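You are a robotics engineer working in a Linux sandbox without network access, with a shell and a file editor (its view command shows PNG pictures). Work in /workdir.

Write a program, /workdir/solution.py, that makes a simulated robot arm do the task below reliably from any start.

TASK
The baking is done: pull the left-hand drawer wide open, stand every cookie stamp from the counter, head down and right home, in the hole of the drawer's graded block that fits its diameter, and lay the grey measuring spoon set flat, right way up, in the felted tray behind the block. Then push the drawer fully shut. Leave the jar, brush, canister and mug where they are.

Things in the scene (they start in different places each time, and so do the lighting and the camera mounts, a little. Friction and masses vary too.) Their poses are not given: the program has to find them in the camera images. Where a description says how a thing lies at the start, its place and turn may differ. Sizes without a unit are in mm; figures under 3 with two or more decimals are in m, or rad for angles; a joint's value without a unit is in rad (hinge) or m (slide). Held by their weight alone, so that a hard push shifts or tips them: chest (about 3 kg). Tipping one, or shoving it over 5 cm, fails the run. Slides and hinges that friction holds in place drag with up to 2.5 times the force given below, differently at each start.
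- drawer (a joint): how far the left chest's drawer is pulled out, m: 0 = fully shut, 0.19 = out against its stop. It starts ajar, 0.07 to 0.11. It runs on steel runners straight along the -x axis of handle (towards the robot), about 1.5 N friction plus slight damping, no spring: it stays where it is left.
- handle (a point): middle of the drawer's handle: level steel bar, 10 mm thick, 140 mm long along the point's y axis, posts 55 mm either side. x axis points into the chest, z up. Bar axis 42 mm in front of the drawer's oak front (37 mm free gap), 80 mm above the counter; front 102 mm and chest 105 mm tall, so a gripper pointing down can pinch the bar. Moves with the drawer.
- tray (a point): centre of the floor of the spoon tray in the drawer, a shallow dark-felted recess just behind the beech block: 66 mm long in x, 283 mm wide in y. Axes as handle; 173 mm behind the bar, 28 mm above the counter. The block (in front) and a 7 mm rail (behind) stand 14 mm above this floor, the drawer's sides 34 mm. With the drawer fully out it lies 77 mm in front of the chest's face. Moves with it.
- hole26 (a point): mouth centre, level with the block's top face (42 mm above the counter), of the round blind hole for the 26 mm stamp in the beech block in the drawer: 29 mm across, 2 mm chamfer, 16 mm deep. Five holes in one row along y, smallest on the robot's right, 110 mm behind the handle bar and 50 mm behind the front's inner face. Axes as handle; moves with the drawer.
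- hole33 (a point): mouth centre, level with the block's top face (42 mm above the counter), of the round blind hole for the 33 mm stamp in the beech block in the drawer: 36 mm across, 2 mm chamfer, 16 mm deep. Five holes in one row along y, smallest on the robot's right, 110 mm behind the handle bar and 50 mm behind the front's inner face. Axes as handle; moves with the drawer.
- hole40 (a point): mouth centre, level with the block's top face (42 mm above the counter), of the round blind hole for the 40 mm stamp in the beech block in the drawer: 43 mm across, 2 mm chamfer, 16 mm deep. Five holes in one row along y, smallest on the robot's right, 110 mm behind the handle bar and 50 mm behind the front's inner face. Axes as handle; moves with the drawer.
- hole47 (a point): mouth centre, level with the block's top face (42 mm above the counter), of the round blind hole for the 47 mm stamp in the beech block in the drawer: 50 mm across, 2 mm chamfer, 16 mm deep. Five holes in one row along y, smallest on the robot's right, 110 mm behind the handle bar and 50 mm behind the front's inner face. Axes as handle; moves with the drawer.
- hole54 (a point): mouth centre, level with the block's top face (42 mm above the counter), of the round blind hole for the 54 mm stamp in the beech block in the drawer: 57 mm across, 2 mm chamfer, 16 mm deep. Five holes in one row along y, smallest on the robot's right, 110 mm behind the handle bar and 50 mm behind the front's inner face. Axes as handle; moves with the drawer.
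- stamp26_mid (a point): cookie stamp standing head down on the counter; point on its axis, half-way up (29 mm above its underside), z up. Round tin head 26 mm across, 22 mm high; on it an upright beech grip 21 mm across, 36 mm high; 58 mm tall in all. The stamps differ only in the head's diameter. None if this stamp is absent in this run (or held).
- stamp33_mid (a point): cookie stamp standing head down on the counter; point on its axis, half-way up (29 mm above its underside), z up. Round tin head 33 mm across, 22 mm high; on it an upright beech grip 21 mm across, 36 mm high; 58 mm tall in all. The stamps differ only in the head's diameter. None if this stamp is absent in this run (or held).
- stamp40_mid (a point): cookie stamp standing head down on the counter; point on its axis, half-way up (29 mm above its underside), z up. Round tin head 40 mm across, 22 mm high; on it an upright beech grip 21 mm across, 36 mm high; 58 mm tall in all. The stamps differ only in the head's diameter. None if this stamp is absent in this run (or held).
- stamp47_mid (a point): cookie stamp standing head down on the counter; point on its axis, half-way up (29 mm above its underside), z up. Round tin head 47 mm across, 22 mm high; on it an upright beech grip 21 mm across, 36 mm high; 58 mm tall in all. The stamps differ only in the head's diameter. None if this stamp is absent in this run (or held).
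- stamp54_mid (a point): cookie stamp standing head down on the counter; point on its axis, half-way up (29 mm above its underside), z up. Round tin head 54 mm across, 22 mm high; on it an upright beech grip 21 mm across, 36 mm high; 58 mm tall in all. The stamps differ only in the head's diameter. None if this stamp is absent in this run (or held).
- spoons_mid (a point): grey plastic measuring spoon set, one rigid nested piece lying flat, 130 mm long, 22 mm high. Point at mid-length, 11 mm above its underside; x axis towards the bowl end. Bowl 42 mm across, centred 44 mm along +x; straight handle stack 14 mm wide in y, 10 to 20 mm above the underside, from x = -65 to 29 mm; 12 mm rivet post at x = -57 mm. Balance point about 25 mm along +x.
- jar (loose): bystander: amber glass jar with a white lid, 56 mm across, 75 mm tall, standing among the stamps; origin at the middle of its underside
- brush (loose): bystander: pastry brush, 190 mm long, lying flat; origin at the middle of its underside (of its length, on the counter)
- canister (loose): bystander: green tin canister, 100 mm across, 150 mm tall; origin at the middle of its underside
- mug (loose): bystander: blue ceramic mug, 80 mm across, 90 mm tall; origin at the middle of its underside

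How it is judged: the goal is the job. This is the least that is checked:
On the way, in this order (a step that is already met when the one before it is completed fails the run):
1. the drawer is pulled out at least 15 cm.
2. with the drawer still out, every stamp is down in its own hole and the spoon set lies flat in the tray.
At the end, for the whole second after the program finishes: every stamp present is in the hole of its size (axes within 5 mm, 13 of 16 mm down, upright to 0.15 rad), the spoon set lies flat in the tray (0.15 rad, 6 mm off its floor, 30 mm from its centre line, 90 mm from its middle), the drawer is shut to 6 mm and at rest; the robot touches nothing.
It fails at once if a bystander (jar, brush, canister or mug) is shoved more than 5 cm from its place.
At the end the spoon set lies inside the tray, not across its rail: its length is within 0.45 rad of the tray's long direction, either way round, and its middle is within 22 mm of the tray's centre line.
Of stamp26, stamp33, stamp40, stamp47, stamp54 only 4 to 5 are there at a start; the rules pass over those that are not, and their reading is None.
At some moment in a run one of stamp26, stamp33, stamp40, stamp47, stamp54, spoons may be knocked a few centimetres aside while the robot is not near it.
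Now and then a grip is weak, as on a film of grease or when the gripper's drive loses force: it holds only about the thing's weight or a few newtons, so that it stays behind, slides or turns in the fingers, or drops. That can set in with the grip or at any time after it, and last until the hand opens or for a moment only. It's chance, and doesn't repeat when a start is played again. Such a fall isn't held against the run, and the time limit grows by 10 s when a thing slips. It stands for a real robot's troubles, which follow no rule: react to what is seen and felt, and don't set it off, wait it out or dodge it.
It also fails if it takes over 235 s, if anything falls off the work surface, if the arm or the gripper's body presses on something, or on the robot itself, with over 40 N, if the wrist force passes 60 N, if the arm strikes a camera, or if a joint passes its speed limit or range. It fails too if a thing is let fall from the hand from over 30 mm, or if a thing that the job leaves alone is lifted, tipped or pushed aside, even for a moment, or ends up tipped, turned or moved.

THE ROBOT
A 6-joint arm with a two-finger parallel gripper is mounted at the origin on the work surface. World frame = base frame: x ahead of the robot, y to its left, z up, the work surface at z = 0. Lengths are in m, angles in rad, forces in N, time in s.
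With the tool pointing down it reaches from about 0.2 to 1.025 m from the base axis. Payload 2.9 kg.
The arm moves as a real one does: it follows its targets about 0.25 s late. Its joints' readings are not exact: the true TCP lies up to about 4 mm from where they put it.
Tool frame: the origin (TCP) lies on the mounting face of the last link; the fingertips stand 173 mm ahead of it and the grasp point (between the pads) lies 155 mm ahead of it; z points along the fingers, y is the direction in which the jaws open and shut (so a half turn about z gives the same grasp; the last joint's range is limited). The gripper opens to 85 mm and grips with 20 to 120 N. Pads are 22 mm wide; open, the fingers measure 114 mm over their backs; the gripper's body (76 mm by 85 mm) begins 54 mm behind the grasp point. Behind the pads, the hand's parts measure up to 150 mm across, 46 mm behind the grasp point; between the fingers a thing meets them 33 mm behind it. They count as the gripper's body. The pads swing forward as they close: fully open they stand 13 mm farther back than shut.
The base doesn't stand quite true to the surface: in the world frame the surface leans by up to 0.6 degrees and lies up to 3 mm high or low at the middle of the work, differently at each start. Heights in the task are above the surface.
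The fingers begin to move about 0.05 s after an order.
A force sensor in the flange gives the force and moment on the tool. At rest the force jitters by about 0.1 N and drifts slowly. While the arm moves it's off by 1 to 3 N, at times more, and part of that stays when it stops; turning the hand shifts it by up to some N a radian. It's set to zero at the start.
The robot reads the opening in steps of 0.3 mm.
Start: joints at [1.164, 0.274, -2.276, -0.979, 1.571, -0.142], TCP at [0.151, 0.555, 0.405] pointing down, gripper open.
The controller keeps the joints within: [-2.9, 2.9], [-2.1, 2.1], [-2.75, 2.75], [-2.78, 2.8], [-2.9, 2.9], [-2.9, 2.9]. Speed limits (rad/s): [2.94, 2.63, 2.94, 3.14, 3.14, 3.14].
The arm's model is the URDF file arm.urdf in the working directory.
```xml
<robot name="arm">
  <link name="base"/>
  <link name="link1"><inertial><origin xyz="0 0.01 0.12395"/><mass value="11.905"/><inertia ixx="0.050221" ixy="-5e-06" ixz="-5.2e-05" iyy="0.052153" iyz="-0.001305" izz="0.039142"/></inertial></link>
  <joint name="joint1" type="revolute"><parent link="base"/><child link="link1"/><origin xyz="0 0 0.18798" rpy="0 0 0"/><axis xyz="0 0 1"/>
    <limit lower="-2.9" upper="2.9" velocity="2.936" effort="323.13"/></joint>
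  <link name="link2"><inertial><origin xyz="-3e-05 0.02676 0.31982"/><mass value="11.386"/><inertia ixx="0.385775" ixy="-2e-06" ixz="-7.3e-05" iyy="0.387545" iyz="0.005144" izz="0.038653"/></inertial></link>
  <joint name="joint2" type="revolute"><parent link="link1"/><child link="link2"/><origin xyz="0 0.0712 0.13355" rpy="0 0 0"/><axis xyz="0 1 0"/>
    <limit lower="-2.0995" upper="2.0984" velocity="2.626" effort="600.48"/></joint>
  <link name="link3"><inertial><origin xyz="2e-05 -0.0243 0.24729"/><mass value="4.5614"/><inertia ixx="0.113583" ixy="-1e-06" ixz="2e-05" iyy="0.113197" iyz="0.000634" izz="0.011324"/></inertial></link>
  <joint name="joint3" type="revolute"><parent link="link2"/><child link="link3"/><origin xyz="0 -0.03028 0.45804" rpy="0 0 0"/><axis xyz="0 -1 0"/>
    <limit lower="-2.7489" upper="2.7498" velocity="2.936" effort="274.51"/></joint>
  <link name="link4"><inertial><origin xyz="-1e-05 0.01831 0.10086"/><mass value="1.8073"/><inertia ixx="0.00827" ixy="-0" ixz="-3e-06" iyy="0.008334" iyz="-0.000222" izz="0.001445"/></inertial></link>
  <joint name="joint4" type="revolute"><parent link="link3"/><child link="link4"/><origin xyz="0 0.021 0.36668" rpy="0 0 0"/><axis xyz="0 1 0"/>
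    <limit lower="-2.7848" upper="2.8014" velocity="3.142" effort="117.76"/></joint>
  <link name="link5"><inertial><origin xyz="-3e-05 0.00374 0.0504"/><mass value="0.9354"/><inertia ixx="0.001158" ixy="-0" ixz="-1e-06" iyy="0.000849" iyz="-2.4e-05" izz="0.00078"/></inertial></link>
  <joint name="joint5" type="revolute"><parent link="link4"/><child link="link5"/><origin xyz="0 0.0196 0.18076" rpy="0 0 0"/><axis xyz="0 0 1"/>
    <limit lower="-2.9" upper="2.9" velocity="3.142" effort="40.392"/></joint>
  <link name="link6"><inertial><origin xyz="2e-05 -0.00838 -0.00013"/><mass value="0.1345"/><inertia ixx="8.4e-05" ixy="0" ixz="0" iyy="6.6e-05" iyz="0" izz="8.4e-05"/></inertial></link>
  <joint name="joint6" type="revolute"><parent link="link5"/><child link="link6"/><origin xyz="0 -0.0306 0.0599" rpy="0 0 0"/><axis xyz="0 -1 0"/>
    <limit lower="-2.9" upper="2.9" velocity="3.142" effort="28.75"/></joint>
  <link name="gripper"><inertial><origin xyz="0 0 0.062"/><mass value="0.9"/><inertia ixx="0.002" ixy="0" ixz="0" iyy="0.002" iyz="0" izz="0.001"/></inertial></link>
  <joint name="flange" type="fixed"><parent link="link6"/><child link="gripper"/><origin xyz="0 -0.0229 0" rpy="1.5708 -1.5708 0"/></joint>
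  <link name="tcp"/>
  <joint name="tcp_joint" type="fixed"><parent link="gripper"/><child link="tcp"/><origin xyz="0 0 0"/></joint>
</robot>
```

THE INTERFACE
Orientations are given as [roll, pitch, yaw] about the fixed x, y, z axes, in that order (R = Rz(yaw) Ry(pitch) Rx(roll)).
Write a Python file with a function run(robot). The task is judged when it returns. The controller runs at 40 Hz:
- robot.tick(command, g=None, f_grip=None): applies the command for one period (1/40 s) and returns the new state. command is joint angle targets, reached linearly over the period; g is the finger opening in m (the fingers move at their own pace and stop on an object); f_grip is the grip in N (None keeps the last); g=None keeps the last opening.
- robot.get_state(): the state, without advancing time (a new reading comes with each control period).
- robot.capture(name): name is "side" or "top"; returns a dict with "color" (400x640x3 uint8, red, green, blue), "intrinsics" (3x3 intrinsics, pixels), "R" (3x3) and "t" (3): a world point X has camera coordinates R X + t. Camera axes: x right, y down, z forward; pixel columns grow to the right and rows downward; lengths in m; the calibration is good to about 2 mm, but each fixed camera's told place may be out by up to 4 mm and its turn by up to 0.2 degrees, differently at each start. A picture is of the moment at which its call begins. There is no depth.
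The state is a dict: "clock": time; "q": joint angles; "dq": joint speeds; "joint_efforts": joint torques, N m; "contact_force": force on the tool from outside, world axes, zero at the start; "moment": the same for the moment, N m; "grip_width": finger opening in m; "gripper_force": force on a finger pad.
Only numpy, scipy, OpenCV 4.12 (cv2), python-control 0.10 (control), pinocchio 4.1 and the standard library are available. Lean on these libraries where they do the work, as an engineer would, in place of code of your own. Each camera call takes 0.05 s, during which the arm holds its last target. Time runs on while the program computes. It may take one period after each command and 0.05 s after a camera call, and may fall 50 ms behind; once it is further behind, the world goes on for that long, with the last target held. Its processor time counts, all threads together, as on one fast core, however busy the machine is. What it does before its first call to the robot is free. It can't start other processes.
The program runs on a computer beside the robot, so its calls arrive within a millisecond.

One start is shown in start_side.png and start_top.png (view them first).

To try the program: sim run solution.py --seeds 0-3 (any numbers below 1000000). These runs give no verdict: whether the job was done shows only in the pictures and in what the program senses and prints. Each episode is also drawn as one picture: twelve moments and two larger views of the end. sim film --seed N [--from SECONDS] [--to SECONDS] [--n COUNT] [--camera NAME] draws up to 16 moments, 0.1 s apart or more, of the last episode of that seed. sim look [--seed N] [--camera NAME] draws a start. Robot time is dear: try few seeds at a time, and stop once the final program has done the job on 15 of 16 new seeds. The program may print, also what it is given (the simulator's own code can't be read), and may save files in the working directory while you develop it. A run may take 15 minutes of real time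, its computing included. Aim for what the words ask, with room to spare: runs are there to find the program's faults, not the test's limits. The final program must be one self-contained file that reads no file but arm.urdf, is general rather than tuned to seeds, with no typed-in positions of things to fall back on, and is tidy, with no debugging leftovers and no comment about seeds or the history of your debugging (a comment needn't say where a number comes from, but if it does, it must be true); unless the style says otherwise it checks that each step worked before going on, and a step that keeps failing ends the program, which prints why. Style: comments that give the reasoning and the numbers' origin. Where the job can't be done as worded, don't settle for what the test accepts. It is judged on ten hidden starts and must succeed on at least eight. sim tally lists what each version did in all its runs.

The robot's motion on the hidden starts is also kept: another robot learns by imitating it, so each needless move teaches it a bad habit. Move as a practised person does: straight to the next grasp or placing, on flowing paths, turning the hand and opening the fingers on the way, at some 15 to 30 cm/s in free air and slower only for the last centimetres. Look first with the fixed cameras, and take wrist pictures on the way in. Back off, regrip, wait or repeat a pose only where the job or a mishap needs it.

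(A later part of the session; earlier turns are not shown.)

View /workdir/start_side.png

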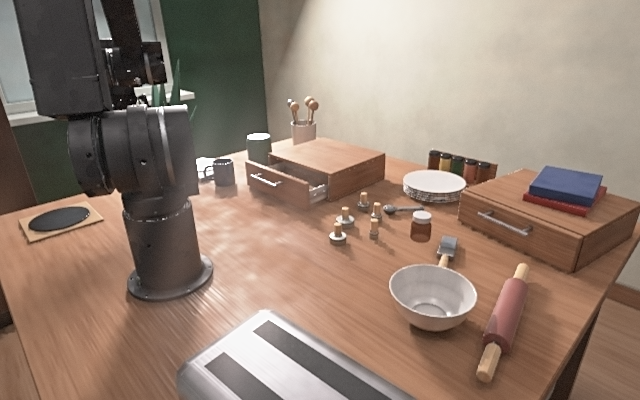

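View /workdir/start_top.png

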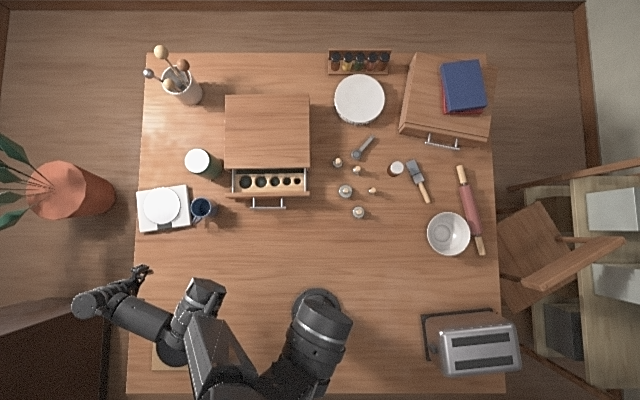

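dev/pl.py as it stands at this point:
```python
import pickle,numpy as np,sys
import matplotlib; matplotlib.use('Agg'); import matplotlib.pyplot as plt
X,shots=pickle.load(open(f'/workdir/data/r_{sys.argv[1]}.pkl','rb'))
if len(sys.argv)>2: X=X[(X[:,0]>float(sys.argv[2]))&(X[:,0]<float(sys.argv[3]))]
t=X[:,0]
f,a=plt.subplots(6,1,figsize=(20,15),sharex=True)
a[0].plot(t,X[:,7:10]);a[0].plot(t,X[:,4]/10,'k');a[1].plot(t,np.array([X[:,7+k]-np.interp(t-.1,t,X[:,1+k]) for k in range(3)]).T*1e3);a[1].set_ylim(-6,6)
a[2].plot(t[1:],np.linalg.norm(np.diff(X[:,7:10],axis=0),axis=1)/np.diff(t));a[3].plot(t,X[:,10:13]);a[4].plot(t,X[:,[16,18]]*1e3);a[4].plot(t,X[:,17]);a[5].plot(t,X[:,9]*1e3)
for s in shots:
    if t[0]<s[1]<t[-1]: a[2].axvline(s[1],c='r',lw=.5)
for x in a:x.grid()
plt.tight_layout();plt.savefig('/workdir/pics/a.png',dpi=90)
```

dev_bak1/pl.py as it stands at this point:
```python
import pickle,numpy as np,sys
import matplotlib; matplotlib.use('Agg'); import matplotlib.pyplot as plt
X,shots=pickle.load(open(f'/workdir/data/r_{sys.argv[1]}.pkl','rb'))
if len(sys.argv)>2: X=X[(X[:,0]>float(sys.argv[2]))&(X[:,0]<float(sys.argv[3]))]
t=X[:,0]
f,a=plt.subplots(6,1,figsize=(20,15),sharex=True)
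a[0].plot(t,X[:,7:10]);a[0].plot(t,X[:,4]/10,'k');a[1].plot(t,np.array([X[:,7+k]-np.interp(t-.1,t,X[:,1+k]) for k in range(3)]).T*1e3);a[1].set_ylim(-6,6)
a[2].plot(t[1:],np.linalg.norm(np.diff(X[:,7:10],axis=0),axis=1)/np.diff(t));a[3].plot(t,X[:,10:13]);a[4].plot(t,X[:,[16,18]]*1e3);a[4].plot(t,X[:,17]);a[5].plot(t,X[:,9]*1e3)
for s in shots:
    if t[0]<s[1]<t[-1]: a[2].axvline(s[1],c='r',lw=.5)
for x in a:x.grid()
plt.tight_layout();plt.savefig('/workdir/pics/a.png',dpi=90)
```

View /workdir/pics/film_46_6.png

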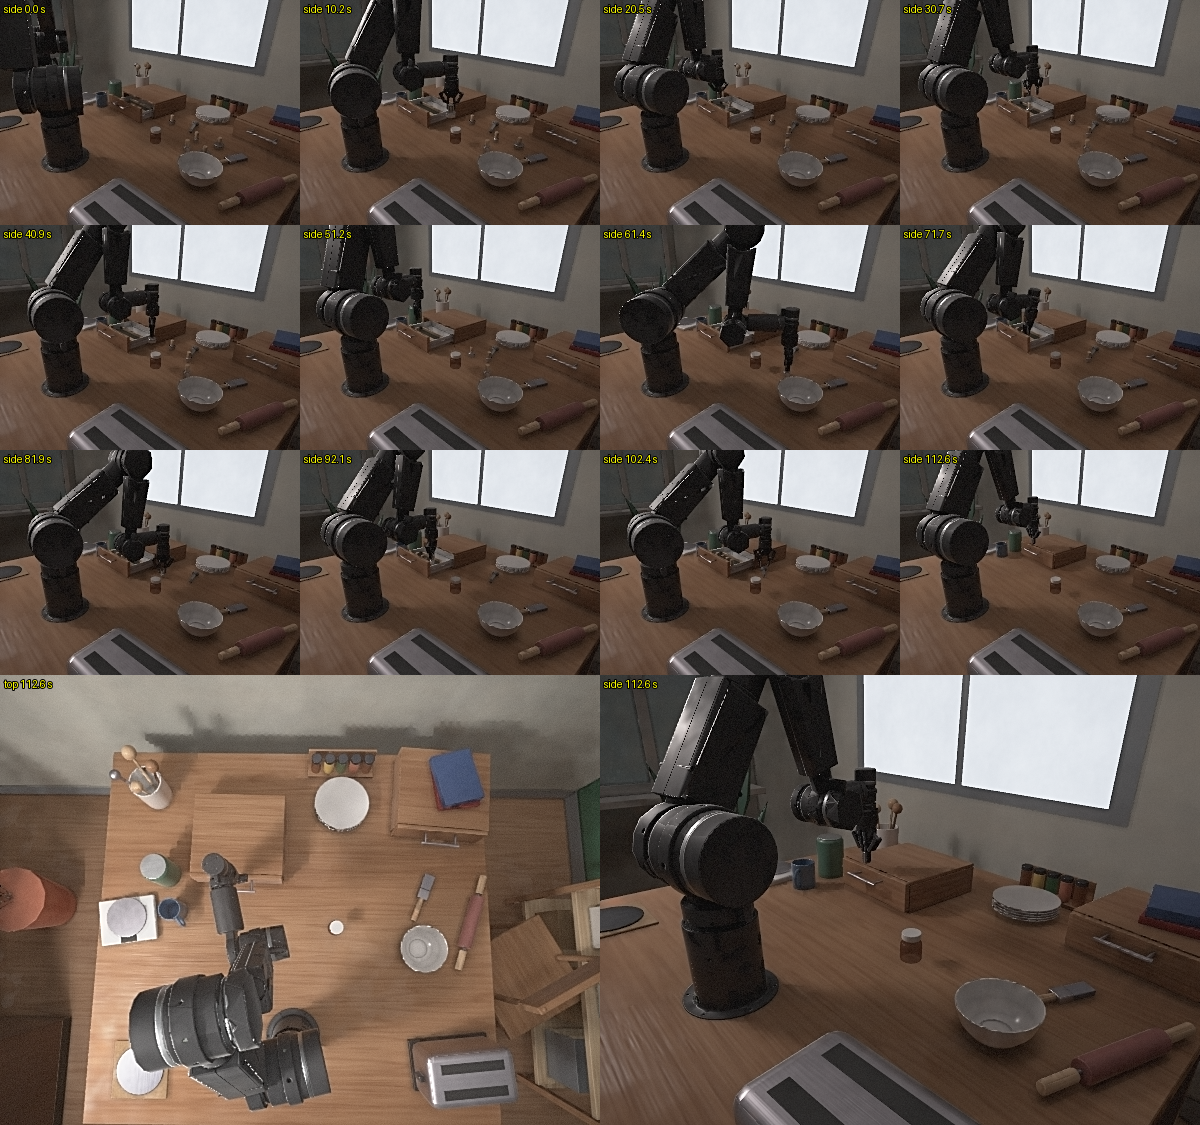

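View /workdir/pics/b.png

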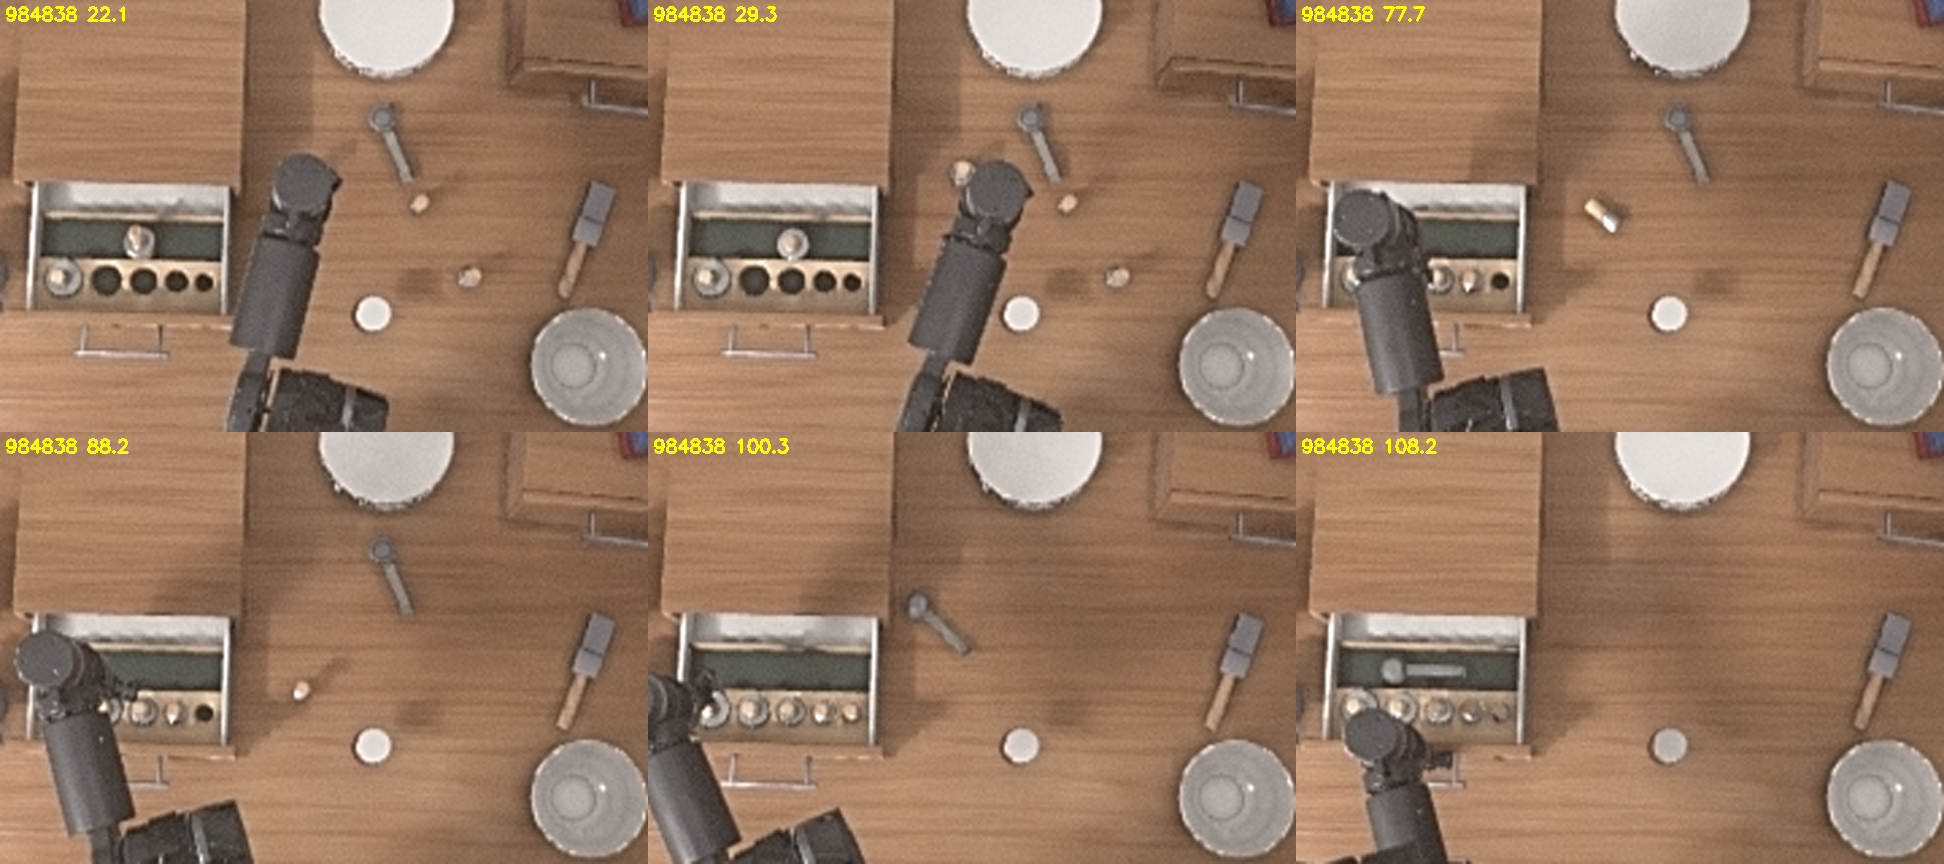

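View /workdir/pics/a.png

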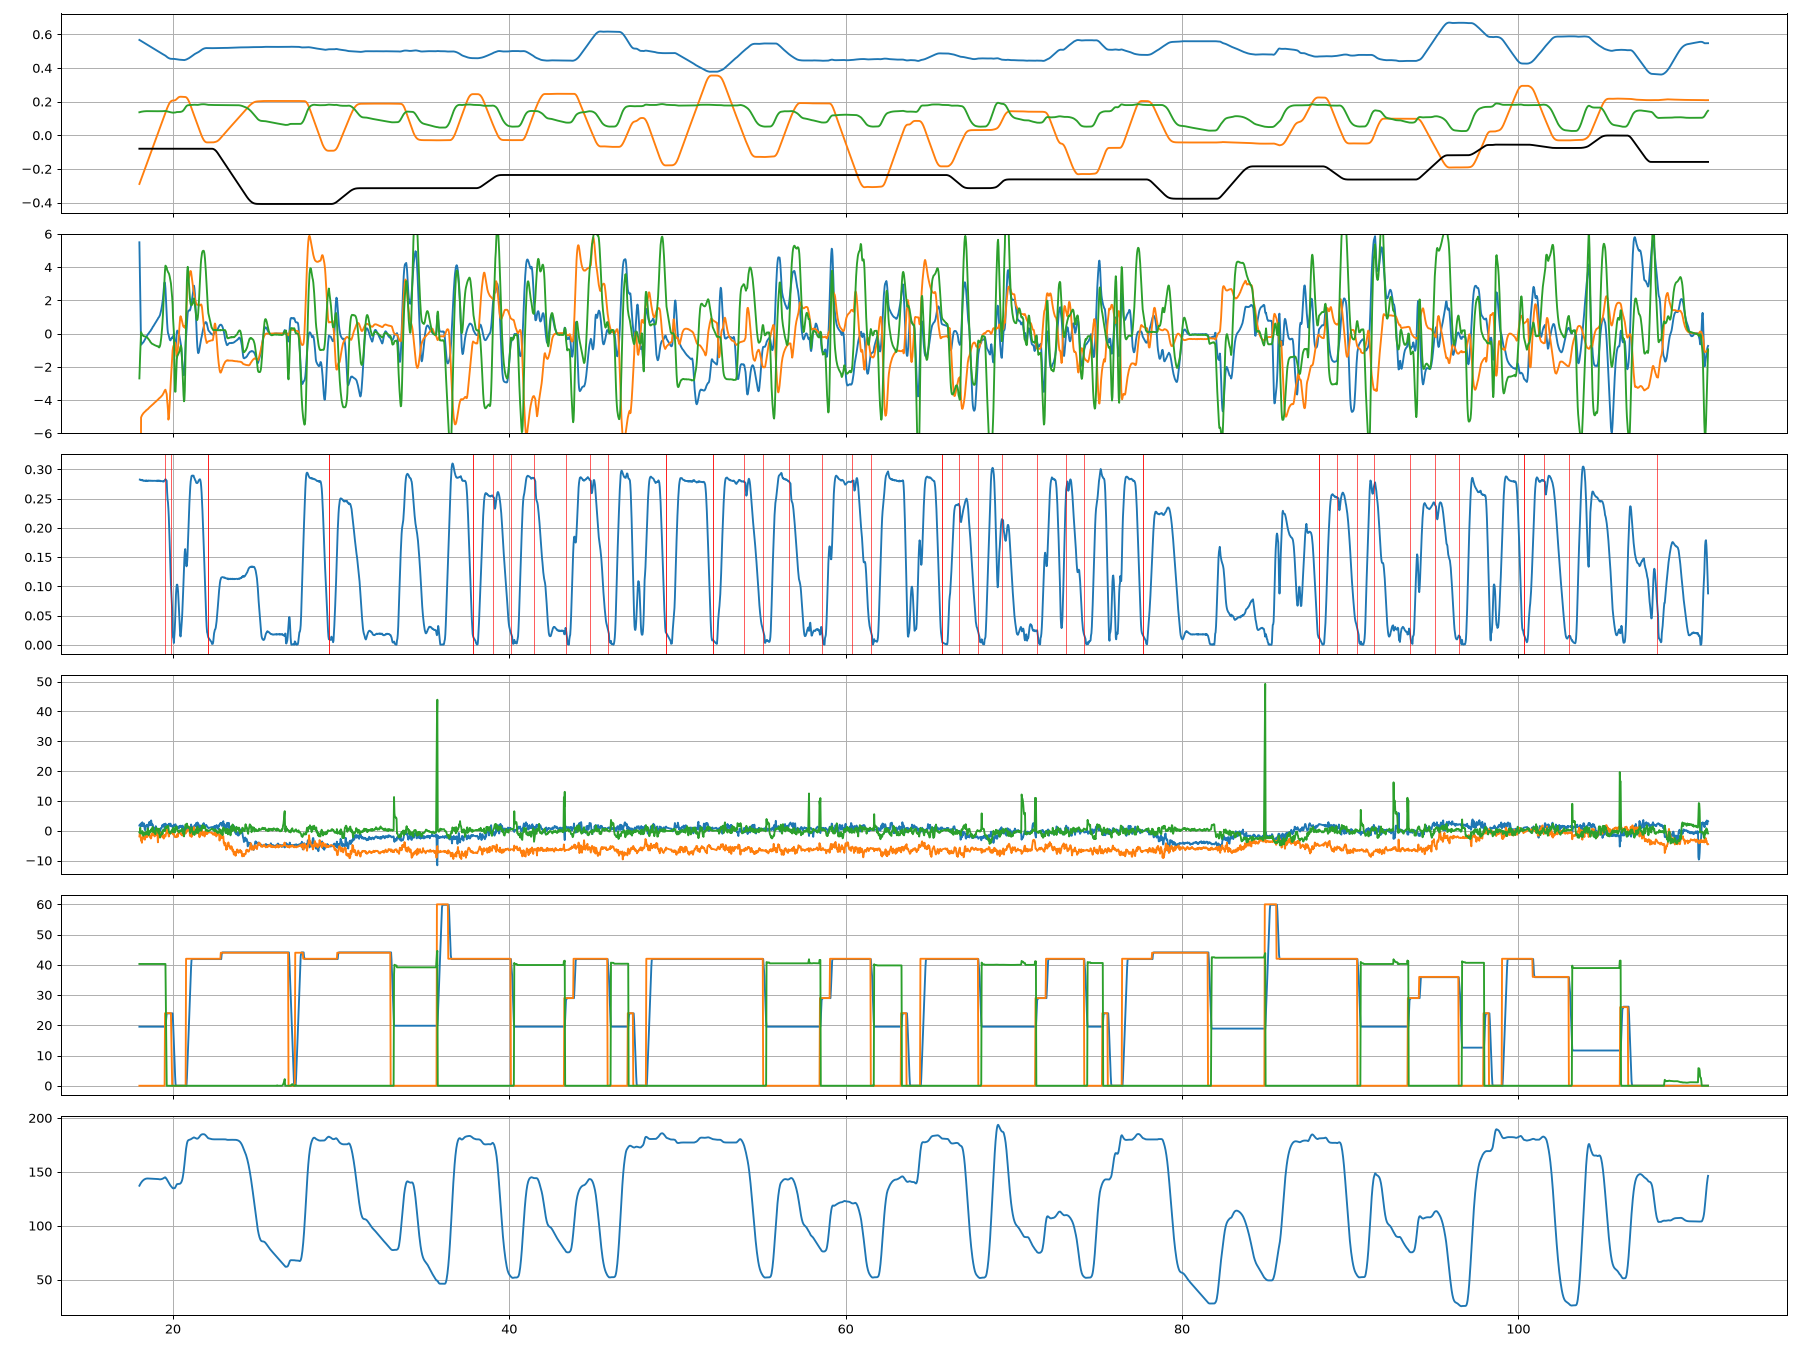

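```bash
cd /workdir && cat > dev/t13.py <<'EOF'
import pickle,cv2,numpy as np
T=[]
for k,t,(x,y) in ((984838,88.2,(362,157)),(984838,100.3,(323,176)),(984838,108.2,(264,193)),(699132,39.3,(262,182)),(62249,36.7,(270,180)),(738567,39,(270,180))):
    X,sh=pickle.load(open(f'data/r_{k}.pkl','rb')); c=min(sh,key=lambda s:abs(s[1]-t))[3]['color']
    T.append(cv2.resize(c[y-28:y+28,x-32:x+32,::-1],None,fx=9,fy=9,interpolation=cv2.INTER_CUBIC))
cv2.imwrite('pics/b.png',np.vstack([np.hstack(T[:3]),np.hstack(T[3:])]))
EOF
python3 dev/t13.py; python3 dev/pl.py 699132 12 44
```

View /workdir/pics/b.png

View /workdir/pics/a.png

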